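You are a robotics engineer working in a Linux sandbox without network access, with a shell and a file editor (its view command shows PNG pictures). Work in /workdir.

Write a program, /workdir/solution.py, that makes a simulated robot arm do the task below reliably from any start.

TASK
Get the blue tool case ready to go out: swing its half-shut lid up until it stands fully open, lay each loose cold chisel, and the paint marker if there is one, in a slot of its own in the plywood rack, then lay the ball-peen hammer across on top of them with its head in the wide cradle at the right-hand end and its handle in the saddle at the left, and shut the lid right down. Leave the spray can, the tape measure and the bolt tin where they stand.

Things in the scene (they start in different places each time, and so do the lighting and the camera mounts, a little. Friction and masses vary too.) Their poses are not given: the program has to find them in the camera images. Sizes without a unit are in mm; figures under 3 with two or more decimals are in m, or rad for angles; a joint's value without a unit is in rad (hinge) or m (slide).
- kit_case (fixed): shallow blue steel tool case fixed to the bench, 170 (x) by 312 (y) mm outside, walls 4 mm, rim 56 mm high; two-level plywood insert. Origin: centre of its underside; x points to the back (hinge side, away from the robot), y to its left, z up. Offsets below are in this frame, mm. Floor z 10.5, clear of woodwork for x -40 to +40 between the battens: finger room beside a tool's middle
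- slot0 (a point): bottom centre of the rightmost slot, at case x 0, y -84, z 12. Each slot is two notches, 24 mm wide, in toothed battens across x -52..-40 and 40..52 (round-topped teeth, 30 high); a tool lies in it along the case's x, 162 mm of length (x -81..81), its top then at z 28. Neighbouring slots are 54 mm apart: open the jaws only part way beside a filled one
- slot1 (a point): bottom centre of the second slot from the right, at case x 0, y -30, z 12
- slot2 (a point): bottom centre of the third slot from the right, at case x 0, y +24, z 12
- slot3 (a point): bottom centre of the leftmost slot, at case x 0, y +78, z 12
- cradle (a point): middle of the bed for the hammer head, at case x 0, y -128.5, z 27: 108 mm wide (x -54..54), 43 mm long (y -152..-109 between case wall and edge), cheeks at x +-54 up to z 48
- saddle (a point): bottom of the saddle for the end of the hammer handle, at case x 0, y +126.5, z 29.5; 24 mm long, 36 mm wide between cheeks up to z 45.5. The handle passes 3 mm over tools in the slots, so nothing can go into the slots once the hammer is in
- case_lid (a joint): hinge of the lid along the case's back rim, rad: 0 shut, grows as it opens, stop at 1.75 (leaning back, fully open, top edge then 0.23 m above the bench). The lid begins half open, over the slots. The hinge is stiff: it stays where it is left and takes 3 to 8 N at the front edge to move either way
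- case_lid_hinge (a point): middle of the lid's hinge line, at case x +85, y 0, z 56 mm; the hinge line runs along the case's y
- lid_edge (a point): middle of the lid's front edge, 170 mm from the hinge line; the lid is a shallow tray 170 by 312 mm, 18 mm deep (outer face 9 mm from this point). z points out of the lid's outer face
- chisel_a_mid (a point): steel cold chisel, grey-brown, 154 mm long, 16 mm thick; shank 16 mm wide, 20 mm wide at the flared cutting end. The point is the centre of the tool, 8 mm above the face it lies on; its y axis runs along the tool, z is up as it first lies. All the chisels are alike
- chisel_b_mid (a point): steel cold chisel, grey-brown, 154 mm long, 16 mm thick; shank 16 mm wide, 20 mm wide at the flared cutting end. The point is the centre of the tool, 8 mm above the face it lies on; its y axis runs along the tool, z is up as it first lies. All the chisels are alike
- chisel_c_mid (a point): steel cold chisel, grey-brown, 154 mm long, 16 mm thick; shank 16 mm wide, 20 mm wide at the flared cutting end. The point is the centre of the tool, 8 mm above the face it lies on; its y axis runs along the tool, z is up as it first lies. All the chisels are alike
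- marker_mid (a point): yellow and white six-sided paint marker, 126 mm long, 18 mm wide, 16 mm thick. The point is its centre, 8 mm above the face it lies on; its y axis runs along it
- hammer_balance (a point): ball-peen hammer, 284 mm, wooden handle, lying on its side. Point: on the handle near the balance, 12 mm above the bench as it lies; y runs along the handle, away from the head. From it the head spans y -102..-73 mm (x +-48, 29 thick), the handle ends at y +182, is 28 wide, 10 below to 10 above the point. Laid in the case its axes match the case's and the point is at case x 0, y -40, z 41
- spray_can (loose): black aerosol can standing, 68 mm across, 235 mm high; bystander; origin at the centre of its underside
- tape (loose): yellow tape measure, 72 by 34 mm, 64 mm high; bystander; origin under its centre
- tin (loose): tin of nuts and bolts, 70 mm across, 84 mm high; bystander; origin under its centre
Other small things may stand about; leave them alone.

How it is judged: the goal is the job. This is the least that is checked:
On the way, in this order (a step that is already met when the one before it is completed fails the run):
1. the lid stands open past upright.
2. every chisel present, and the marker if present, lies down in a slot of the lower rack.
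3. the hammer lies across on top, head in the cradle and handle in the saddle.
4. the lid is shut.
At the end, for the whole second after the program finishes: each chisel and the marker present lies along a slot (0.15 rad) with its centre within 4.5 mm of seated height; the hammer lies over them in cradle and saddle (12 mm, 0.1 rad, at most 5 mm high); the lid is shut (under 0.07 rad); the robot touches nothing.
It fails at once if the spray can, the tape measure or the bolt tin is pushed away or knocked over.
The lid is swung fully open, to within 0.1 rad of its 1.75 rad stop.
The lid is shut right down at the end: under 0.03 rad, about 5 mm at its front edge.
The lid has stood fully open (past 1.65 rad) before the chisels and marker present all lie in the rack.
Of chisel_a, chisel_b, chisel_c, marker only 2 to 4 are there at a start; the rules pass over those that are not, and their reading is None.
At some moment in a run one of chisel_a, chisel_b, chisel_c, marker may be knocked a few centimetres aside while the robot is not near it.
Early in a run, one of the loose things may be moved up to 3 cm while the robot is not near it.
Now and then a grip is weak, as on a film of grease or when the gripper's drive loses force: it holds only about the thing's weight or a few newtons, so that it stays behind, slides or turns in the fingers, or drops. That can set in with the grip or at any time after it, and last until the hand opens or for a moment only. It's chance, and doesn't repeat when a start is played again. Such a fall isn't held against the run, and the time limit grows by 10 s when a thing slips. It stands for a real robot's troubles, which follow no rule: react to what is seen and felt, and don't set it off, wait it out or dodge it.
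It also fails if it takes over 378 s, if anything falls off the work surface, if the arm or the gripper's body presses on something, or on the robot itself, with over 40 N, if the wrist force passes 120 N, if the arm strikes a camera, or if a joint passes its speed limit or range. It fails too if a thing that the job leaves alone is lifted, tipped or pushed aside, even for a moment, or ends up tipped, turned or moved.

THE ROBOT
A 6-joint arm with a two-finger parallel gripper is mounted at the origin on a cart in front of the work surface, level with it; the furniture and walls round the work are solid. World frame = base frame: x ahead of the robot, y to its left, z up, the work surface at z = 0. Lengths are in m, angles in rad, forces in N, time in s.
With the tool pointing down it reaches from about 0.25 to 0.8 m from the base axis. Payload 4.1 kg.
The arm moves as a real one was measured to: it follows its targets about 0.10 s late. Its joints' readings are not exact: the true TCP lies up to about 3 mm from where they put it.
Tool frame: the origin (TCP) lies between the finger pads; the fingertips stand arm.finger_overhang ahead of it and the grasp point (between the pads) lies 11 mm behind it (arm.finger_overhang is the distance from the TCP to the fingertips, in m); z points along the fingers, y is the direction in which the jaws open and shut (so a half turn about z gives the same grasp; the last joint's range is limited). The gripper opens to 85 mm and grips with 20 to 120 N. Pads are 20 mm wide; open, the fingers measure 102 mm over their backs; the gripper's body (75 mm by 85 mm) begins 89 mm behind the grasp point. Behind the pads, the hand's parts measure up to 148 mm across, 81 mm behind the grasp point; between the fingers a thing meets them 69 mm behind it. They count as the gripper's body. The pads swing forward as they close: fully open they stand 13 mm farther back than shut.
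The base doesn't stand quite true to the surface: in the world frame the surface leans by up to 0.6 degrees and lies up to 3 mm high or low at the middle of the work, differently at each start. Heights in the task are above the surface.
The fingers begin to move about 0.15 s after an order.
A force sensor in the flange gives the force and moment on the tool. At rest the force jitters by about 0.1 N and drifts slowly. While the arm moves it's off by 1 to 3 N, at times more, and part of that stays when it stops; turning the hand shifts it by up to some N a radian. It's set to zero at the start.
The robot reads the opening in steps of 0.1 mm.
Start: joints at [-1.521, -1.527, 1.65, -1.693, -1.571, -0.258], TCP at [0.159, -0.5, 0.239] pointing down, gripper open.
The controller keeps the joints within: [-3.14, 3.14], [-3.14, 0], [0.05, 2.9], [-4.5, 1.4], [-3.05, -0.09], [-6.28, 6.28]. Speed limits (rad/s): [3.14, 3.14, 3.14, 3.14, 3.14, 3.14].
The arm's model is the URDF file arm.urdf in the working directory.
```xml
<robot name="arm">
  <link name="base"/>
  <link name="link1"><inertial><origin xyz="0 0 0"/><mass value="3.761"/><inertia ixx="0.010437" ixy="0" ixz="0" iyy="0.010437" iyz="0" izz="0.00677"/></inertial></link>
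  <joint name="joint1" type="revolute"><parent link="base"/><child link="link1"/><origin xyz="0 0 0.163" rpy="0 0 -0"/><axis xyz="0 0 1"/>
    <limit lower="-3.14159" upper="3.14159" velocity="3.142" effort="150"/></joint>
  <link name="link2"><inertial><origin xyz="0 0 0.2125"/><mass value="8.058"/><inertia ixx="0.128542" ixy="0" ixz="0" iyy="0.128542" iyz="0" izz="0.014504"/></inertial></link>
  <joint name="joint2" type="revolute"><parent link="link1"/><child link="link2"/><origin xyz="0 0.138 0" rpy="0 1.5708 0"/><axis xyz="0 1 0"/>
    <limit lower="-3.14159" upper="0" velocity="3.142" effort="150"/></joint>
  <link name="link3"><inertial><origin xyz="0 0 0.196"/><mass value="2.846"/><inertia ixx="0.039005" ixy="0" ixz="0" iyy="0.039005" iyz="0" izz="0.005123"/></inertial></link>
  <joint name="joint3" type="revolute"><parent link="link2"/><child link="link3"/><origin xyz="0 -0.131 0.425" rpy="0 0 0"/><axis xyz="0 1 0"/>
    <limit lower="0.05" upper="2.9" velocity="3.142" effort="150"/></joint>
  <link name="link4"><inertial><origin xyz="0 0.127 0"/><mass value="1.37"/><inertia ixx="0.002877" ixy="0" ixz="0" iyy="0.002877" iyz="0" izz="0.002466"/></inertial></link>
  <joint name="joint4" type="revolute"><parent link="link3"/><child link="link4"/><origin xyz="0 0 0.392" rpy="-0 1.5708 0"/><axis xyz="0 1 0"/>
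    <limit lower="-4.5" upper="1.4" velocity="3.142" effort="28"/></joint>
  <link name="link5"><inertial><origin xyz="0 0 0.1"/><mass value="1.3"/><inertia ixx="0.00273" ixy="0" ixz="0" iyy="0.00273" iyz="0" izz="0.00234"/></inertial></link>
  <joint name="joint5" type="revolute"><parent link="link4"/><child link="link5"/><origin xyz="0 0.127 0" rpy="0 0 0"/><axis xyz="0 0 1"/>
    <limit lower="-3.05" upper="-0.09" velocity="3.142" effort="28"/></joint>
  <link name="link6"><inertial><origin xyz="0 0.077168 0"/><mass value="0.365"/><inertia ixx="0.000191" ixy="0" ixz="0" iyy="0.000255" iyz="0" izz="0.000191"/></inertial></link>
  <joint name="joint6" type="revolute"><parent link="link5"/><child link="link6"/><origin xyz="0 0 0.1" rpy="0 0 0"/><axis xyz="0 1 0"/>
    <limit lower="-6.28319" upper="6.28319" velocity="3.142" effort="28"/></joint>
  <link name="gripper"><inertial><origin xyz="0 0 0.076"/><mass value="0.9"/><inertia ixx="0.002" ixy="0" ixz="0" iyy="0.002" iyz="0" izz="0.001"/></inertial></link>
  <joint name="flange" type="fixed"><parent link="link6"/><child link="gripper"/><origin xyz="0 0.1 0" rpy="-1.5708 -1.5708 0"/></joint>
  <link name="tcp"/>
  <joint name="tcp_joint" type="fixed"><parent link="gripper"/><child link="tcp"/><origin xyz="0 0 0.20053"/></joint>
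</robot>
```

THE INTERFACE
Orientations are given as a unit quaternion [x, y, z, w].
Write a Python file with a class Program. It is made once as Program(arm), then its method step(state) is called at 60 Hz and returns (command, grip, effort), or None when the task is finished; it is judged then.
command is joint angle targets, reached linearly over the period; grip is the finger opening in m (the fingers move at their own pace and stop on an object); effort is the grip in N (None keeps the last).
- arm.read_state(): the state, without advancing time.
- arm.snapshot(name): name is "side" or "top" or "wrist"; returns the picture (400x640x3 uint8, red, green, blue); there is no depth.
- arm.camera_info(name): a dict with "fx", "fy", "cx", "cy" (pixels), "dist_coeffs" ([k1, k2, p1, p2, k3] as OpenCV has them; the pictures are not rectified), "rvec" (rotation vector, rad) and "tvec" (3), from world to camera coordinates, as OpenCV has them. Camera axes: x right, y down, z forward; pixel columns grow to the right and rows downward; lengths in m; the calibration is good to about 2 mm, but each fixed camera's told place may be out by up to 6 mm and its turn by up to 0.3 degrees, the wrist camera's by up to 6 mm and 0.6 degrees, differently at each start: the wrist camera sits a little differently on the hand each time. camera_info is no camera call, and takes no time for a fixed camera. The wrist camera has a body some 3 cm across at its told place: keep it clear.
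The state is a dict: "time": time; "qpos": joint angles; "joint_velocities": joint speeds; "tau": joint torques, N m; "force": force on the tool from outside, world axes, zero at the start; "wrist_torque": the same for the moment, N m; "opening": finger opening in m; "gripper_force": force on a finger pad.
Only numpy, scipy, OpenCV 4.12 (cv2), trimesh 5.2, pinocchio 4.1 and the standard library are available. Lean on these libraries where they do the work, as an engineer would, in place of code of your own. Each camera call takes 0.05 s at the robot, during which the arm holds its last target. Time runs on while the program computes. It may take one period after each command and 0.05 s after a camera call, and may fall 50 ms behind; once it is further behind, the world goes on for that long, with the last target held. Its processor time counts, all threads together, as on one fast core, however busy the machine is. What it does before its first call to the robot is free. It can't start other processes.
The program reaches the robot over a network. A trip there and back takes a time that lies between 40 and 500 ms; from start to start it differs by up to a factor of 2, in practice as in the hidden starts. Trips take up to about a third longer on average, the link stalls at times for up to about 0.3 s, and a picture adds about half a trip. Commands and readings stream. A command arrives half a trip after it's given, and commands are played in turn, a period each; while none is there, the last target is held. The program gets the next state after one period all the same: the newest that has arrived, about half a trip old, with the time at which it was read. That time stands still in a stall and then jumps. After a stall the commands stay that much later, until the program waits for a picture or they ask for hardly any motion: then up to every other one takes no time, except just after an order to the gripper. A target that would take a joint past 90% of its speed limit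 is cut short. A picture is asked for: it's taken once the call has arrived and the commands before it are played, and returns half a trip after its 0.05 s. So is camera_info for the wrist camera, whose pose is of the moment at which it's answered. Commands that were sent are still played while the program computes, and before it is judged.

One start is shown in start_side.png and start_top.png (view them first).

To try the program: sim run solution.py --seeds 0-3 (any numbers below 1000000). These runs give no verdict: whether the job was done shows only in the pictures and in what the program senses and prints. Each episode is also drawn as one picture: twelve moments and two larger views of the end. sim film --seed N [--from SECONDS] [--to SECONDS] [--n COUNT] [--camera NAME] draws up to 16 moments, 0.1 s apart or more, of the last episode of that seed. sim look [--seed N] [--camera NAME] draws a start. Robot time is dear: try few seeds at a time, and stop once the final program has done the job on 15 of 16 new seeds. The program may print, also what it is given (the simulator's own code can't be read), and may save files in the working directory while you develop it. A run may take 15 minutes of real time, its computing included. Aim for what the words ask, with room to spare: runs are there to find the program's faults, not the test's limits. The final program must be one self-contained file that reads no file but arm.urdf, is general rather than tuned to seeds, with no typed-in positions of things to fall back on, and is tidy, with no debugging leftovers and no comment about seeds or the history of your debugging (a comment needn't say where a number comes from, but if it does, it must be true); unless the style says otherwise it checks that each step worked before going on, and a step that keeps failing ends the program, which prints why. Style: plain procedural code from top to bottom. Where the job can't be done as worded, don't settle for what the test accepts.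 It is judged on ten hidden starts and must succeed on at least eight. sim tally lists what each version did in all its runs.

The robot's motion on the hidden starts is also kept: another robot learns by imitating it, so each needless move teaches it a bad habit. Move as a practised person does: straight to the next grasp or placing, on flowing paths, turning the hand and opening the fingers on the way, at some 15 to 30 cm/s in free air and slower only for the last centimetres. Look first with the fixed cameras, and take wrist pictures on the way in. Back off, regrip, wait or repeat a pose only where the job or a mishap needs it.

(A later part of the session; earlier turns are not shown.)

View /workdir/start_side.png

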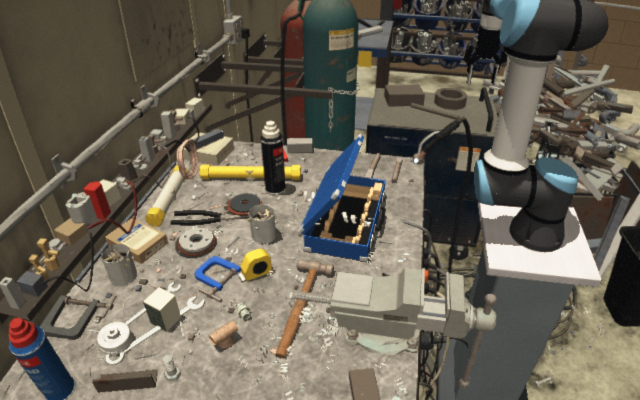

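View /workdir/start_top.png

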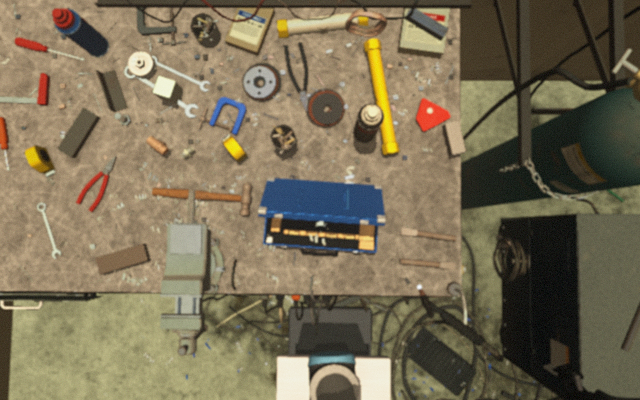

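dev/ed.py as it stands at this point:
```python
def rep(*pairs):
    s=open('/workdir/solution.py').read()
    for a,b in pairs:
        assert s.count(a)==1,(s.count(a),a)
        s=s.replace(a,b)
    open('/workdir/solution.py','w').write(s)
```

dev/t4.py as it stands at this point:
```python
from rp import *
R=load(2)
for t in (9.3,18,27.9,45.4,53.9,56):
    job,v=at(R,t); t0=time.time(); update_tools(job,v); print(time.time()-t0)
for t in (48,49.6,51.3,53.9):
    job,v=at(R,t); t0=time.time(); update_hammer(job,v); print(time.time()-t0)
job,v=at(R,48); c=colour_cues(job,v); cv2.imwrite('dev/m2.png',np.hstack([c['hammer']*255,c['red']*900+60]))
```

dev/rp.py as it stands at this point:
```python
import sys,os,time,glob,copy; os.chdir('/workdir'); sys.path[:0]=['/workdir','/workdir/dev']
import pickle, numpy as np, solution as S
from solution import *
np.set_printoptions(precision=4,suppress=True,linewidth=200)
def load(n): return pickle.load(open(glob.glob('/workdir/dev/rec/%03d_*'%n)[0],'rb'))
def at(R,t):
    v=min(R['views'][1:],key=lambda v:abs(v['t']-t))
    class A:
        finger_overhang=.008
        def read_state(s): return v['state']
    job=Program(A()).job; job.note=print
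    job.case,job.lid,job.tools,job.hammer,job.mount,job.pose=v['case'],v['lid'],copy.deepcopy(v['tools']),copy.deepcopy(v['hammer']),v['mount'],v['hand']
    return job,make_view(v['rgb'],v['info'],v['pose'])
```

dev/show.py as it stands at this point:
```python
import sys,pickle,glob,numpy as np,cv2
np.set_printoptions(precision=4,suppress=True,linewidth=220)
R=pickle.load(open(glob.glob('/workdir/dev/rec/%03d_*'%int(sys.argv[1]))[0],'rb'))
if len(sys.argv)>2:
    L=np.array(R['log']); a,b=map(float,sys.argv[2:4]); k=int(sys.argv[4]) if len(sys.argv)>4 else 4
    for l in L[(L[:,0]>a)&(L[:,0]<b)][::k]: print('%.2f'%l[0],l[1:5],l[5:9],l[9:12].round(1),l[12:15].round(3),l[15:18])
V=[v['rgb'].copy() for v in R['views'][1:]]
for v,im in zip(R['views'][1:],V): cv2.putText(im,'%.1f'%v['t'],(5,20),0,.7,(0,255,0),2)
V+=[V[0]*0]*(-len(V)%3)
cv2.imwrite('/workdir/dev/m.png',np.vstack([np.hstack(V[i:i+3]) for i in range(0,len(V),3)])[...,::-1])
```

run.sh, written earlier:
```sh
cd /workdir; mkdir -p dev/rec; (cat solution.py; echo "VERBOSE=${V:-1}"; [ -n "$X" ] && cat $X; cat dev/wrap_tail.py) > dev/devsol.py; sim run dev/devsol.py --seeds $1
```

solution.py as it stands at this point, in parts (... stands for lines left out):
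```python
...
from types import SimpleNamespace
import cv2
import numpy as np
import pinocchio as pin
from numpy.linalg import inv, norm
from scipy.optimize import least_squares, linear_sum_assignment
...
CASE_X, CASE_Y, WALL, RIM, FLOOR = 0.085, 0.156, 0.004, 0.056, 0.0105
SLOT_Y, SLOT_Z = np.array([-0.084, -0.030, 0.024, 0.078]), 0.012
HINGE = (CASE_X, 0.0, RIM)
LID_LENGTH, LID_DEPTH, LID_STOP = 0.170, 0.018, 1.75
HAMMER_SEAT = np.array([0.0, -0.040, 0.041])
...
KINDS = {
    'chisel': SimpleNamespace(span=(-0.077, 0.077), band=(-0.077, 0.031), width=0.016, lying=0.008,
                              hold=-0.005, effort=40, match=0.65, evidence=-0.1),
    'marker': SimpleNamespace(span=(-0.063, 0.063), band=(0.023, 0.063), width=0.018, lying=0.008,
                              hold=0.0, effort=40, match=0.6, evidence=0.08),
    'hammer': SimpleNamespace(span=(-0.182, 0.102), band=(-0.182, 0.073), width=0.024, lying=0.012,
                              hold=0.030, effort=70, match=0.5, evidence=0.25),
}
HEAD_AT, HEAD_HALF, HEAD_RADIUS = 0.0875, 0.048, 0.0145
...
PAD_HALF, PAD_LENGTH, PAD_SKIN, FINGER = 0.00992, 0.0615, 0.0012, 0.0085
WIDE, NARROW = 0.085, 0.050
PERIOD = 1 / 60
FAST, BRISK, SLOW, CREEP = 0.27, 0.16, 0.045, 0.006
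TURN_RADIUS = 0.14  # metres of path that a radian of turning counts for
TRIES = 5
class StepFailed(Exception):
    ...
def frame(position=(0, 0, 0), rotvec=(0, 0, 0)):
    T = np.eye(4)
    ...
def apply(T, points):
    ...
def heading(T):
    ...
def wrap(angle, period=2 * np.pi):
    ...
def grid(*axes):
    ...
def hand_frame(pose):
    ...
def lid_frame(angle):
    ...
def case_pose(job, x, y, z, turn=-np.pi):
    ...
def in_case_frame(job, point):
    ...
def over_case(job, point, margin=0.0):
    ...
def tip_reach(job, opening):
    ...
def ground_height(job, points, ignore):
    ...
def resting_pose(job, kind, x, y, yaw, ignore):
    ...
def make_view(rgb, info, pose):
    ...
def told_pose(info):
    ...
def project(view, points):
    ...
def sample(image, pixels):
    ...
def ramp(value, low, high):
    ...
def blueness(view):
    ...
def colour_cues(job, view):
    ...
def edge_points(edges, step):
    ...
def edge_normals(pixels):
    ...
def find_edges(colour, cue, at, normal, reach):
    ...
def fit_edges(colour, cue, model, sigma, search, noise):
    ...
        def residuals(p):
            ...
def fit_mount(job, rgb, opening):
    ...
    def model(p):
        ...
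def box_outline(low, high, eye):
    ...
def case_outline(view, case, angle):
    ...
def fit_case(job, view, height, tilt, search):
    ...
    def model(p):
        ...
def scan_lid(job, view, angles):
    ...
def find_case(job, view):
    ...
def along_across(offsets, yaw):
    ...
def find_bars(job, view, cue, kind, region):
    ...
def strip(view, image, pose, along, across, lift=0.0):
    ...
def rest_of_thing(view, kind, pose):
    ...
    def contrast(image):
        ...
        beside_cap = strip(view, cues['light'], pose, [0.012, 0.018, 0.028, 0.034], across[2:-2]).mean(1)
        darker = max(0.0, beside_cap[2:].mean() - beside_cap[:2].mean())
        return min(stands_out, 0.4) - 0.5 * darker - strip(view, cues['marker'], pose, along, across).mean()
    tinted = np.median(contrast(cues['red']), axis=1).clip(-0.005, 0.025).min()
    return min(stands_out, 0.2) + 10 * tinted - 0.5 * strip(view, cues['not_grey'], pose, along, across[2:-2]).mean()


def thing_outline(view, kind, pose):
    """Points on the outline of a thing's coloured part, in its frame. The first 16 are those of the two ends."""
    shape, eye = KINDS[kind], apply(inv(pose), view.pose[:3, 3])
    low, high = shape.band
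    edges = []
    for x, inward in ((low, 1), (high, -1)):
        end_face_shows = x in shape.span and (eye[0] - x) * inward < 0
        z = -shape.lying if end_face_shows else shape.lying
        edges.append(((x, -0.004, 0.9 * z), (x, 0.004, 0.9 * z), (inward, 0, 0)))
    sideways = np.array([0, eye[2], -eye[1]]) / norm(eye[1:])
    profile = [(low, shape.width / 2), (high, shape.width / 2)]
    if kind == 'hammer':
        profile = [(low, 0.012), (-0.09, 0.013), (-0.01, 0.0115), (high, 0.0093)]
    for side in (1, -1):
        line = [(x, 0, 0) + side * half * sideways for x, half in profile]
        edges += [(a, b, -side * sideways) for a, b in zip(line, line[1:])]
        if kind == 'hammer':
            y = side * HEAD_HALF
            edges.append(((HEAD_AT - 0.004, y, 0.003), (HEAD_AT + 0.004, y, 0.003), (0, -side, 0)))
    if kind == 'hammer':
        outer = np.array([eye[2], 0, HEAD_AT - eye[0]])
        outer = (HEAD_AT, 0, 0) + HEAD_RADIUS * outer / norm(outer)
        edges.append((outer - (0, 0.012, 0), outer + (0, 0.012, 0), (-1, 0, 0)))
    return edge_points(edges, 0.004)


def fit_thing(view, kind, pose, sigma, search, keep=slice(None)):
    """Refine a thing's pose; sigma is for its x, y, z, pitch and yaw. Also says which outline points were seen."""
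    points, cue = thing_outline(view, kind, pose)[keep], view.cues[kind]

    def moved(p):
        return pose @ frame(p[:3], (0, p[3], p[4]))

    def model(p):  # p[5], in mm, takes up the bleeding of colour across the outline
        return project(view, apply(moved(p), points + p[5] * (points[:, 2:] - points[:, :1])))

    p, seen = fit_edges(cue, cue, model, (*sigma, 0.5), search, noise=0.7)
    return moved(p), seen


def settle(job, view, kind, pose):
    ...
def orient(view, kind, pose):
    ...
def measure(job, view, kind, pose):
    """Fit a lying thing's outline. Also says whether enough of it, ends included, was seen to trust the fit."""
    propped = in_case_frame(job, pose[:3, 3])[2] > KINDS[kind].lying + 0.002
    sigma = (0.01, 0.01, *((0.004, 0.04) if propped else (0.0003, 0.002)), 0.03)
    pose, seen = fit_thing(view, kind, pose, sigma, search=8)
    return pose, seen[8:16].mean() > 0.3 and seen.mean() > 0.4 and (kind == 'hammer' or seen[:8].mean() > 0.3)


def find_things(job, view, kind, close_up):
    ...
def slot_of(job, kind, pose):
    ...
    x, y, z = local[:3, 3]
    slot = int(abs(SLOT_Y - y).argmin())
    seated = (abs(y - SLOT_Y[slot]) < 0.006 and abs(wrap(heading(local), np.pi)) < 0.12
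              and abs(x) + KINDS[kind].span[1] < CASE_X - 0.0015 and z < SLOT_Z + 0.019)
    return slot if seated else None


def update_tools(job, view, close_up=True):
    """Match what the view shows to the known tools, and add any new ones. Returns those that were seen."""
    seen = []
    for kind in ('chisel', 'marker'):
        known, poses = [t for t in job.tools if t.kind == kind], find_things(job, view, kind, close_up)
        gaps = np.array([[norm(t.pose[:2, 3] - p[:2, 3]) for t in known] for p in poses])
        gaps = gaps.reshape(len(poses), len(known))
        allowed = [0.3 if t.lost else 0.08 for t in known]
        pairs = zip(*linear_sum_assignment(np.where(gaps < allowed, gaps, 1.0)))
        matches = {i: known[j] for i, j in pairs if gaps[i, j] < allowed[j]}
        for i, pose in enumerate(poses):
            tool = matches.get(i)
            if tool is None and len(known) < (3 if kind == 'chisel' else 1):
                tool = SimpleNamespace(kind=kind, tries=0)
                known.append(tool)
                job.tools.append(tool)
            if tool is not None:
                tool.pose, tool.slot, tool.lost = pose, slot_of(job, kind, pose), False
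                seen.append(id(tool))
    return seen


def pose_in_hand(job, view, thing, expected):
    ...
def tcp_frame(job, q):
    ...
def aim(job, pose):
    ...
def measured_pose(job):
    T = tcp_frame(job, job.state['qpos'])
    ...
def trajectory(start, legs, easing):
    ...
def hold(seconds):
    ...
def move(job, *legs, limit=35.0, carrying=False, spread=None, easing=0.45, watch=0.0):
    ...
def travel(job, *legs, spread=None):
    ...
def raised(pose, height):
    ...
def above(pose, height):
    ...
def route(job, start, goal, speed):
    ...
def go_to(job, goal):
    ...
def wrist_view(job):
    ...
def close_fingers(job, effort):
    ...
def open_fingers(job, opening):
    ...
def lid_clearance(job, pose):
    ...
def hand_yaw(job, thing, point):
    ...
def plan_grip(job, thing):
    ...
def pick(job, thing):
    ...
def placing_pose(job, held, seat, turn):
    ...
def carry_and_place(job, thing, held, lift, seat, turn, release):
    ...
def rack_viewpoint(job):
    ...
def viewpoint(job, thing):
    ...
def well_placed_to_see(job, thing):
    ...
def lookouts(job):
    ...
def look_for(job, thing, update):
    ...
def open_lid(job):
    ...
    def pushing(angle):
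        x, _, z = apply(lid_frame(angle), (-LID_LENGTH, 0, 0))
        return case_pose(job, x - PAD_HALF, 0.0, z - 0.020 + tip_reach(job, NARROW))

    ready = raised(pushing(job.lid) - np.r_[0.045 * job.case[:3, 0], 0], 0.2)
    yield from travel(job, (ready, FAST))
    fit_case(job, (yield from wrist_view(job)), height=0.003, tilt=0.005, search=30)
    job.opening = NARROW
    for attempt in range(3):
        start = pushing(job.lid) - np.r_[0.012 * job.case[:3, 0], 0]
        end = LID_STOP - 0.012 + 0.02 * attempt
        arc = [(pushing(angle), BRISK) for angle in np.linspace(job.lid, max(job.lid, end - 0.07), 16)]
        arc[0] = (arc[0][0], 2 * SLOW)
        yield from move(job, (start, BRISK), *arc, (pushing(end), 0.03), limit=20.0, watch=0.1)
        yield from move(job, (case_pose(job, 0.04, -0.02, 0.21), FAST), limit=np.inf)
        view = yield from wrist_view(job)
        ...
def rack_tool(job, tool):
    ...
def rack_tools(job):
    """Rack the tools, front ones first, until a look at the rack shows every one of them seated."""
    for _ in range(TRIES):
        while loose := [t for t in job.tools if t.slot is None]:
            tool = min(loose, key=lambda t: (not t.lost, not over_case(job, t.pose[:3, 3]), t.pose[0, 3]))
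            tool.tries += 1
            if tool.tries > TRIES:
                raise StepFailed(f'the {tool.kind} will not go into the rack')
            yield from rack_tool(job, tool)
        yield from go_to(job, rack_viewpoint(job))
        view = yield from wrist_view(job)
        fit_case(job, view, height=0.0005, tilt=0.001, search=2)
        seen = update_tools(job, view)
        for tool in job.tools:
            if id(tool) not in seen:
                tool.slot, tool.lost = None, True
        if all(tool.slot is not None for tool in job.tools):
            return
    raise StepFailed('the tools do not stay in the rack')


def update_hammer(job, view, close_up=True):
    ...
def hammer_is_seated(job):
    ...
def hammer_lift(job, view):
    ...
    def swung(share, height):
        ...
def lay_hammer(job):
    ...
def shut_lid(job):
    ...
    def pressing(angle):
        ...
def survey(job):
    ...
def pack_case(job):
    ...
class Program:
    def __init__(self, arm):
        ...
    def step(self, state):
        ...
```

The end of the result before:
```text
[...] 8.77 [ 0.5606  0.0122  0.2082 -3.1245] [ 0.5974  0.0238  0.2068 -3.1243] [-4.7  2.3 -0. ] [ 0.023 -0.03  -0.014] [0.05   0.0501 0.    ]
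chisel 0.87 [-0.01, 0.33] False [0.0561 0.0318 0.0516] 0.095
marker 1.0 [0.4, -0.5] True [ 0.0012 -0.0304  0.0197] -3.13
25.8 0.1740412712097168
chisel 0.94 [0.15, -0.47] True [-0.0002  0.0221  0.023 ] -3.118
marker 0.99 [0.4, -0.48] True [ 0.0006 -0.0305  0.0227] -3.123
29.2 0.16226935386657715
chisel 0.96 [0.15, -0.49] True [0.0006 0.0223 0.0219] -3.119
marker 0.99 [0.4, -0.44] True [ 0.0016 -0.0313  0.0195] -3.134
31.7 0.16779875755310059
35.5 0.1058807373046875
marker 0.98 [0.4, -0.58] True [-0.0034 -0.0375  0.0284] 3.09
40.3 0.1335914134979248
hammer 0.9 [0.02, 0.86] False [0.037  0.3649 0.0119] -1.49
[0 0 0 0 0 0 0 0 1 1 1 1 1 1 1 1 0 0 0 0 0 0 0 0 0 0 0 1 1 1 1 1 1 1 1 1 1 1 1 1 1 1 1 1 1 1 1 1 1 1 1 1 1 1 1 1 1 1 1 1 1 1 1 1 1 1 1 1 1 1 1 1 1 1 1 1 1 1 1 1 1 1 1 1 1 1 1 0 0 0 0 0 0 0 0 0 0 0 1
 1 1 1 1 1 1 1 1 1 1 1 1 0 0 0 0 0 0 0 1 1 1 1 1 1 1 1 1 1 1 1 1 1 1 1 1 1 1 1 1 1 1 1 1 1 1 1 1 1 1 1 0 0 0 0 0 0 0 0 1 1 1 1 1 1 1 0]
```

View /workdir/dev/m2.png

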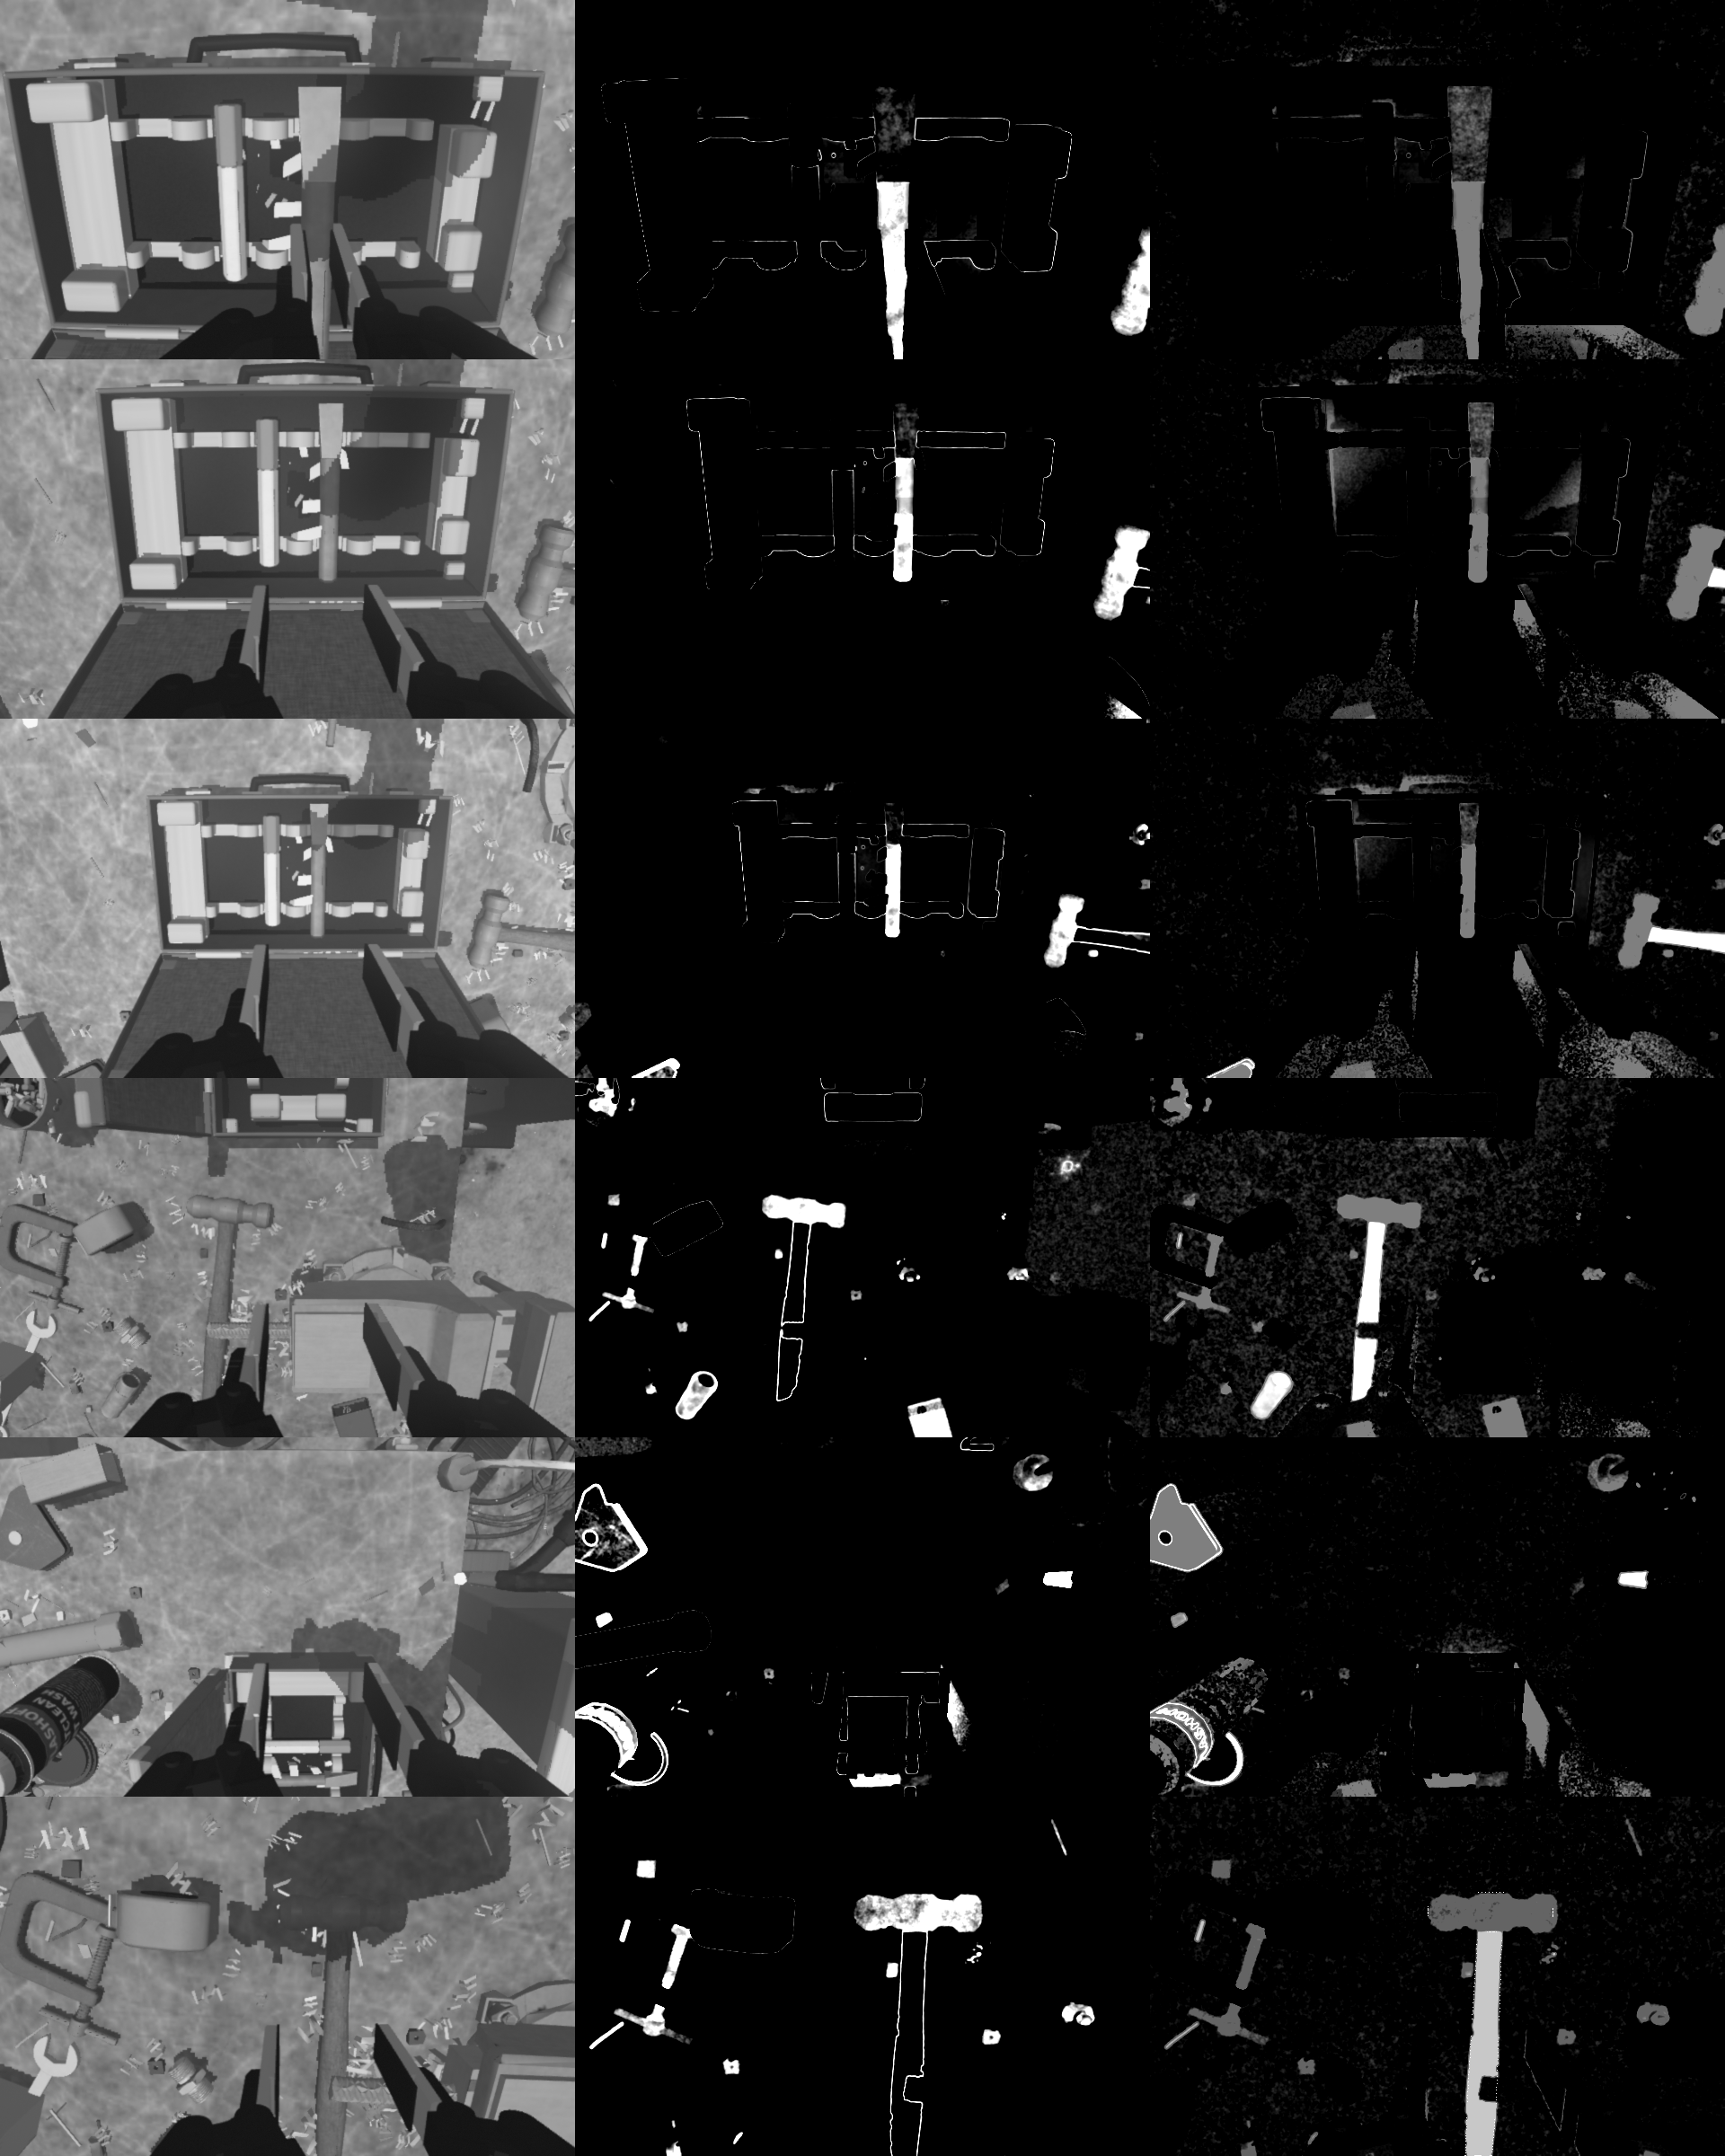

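```bash
cd /workdir/dev; python3 - <<'E'
from ed import rep
s=open('../solution.py').read()
a=s.index("def thing_outline("); b=s.index("def fit_thing(")
rep((s[a:b],'''def thing_outline(view, kind, pose):
    """Points on the outline of a thing's coloured part, in its frame. The first 16 are those of its two ends;
    for the hammer, those of the two sides of its head."""
    shape, eye = KINDS[kind], apply(inv(pose), view.pose[:3, 3])
    low, high = shape.band
    edges = []
    if kind == 'hammer':
        profile = [(low, 0.012), (-0.09, 0.013), (-0.01, 0.0115), (high, 0.0093)]
        tangent = np.array([eye[2], 0, HEAD_AT - eye[0]])
        for side, half in ((1, 0.012), (-1, 0.006)):
            point = (HEAD_AT, 0, 0) + side * HEAD_RADIUS * tangent / norm(tangent)
            edges.append((point - (0, half, 0), point + (0, half, 0), (-1, 0, 0)))
        for y in (HEAD_HALF, -HEAD_HALF):
            edges.append(((HEAD_AT - 0.004, y, 0.007), (HEAD_AT + 0.004, y, 0.007), (0, -y, 0)))
    else:
        profile = [(low, shape.width / 2), (high, shape.width / 2)]
        for x, inward in ((low, 1), (high, -1)):
            end_face_shows = x in shape.span and (eye[0] - x) * inward < 0
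            z = 0.9 * (-shape.lying if end_face_shows else shape.lying)
            edges.append(((x, -0.004, z), (x, 0.004, z), (inward, 0, 0)))
    sideways = np.array([0, eye[2], -eye[1]]) / norm(eye[1:])
    for side in (1, -1):
        line = [(x, 0, 0) + side * half * sideways for x, half in profile]
        edges += [(a, b, -side * sideways) for a, b in zip(line, line[1:])]
    return edge_points(edges, 0.004)


'''),
("""    return pose, seen[8:16].mean() > 0.3 and seen.mean() > 0.4 and (kind == 'hammer' or seen[:8].mean() > 0.3)
""","""    ends = seen[:16].reshape(2, 8).mean(1)
    return pose, seen.mean() > 0.4 and (ends.max() if kind == 'hammer' else ends.min()) > 0.3
"""),
("""        end = LID_STOP - 0.012 + 0.02 * attempt
        arc = [(pushing(angle), BRISK) for angle in np.linspace(job.lid, max(job.lid, end - 0.07), 16)]
        arc[0] = (arc[0][0], 2 * SLOW)
        yield from move(job, (start, BRISK), *arc, (pushing(end), 0.03), limit=20.0, watch=0.1)
        yield from move(job, (case_pose(job, 0.04, -0.02, 0.21), FAST), limit=np.inf)
""","""        end = LID_STOP - 0.022 + 0.015 * attempt
        arc = [(pushing(angle), BRISK if angle > job.lid + 0.08 else 2 * SLOW)
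               for angle in np.linspace(job.lid, max(job.lid, end - 0.06), 16)]
        yield from move(job, (start, BRISK), *arc, (pushing(end), SLOW), limit=40.0)
        back = min(0.04, in_case_frame(job, job.pose)[0] - 0.02)
        yield from move(job, (case_pose(job, back, -0.03, 0.21), FAST), limit=np.inf)
"""),
("""            if tool is None and len(known) < (3 if kind == 'chisel' else 1):
""","""            if tool is None and len(known) < (3 if kind == 'chisel' else 1) and not over_case(job, pose[:3, 3]):
"""),
("""def update_tools(""","""def slot_looks_filled(job, view, slot):
    \"\"\"Whether something brighter than the black floor lies along a slot, between the battens.\"\"\"
    seat = job.case @ frame((0, SLOT_Y[slot], SLOT_Z + 0.008))
    patch = strip(view, view.cues['light'], seat, np.linspace(-0.034, 0.034, 18), [-0.016, -0.004, 0.004, 0.016])
    return np.percentile(patch[:, 1:3].min(1) - patch[:, [0, 3]].min(1), 20) > 0.2


def update_tools("""),
("""            if id(tool) not in seen:
""","""            if id(tool) not in seen and not slot_looks_filled(job, view, tool.slot):
"""))
E
python3 t4.py 2>&1| grep hammer; python3 -c "
from rp import *
for n,t in ((3,29.2),(3,9.3),(2,45.4),(2,7.2)):
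    job,v=at(load(n),t); colour_cues(job,v); print([slot_looks_filled(job,v,s) for s in range(4)])
"; bash run.sh 2; python3 show.py 4
```

View /workdir/dev/m.png

```text
hammer 0.9 [0.02, 0.86] True [0.0368 0.3652 0.012 ] -1.491
hammer 0.64 [0.01, 0.9] True [0.0371 0.3654 0.012 ] -1.487
hammer 0.88 [0.02, 0.87] True [0.0369 0.3653 0.012 ] -1.492
[np.False_, np.True_, np.True_, np.False_]
[np.False_, np.False_, np.False_, np.False_]
[np.False_, np.True_, np.True_, np.True_]
[np.False_, np.False_, np.False_, np.False_]
seed 2: ran (48.31 s, 1.12 s of it while the program computed)
  peaks (forces smoothed over 0.04 s; joint_speed as a share of its limit): {'wrist_N': 32.39, 'joint_speed': 0.49}
  printed:
    0.0 chisel 0.87 [-0.0, 0.29] True [ 0.1251 -0.3044  0.008 ] -1.595
    0.0 marker 0.85 [-0.09, 0.4] True [-0.1213 -0.3037  0.008 ] -1.756
    0.0 hammer 0.83 [0.25, 0.91] True [0.0849 0.3247 0.012 ] -1.573
    7.4 lid 1.7353686261850516 [ 0.5281  0.0235 -0.0037] [ 0.0042 -0.0057  0.0166]
    9.6 chisel 0.9 [0.07, 0.28] True [ 0.1223 -0.303   0.0081] -1.579
    9.6 marker 0.98 [-1.57, 0.4] False [ 0.1604 -0.1768  0.008 ] -0.225
    9.6 marker 0.96 [-0.13, 0.4] True [-0.1243 -0.3023  0.008 ] -1.746
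    11.1 pick marker [ 0.4088 -0.2808  0.0057 -1.7458] 0.05 None
    14.2 in hand marker [ 0. -0.] 0.9999999999999999 1.0 [-0.0007 -0.0003  0.0001] [ 0.     -0.0001 -0.0046]
    15.5 place marker [ 0.5278 -0.0069  0.0199 -3.1204] None
    18.8 chisel 0.87 [0.03, 0.36] False [ 0.1224 -0.3051  0.0081] -1.582
    18.8 marker 0.7 [-0.92, -0.18] True [ 0.1974 -0.2244  0.008 ] 0.926
    20.5 chisel 0.89 [0.05, 0.28] True [ 0.1228 -0.3037  0.0081] -1.587
    20.5 marker 0.97 [0.4, -0.55] True [-0.0031 -0.0335  0.0226] -3.133
    22.3 chisel 0.87 [0.03, 0.35] True [ 0.1221 -0.3047  0.0081] -1.583
    22.3 marker 0.75 [-0.93, -0.3] False [ 0.1877 -0.2144  0.008 ] 0.823
    23.7 pick chisel [ 0.6553 -0.2742  0.0073 -1.5833] 0.05 None
    27.3 in hand chisel [ 0. -0.] 0.9982662796974181 1.0 [-0.0002 -0.0006  0.0001] [ 0.     -0.0033 -0.0021]
    28.6 place chisel [ 0.5324  0.0469  0.0202 -3.1229] None
    30.6 chisel 0.97 [0.45, -0.45] True [0.0003 0.0226 0.0234] -3.129
    30.6 marker 0.95 [0.4, -0.63] True [ 0.0001 -0.0309  0.0219] -3.125
    33.2 hammer 0.8 [0.01, 0.86] True [0.0853 0.3208 0.012 ] -1.562
    33.2 hammer seat [ 0.0853  0.3608 -0.029 ] -0.007810701950289101 -0.0002911731777420321
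    34.5 pick hammer [ 0.6086  0.316   0.0095 -1.5622] 0.05 None
    35.1 hidden 0.602829669203077
    38.5 in hand hammer [ 0.  -0.1] 0.5193092131614685 0.9782608695652174 [ 0.0003  0.001  -0.0035] [ 0.0017 -0.0714 -0.0348]
    39.8 place hammer [ 0.5293 -0.0461  0.0385 -1.5195] None
    41.8 hammer 0.98 [0.09, 0.68] True [-0.0011 -0.0414  0.0356] -1.528
    41.8 hammer seat [-0.0011 -0.0014 -0.0054] 0.02601536527545889 -0.06188205783513796
    45.8 shut blocked 0.0025726717967349266
    Packed 2 tools and the hammer, and shut the lid.
    dev/rec/004_2690.pkl
seed 2 drawn, picture: /workdir/pics/film_8_2.png
1 run
```

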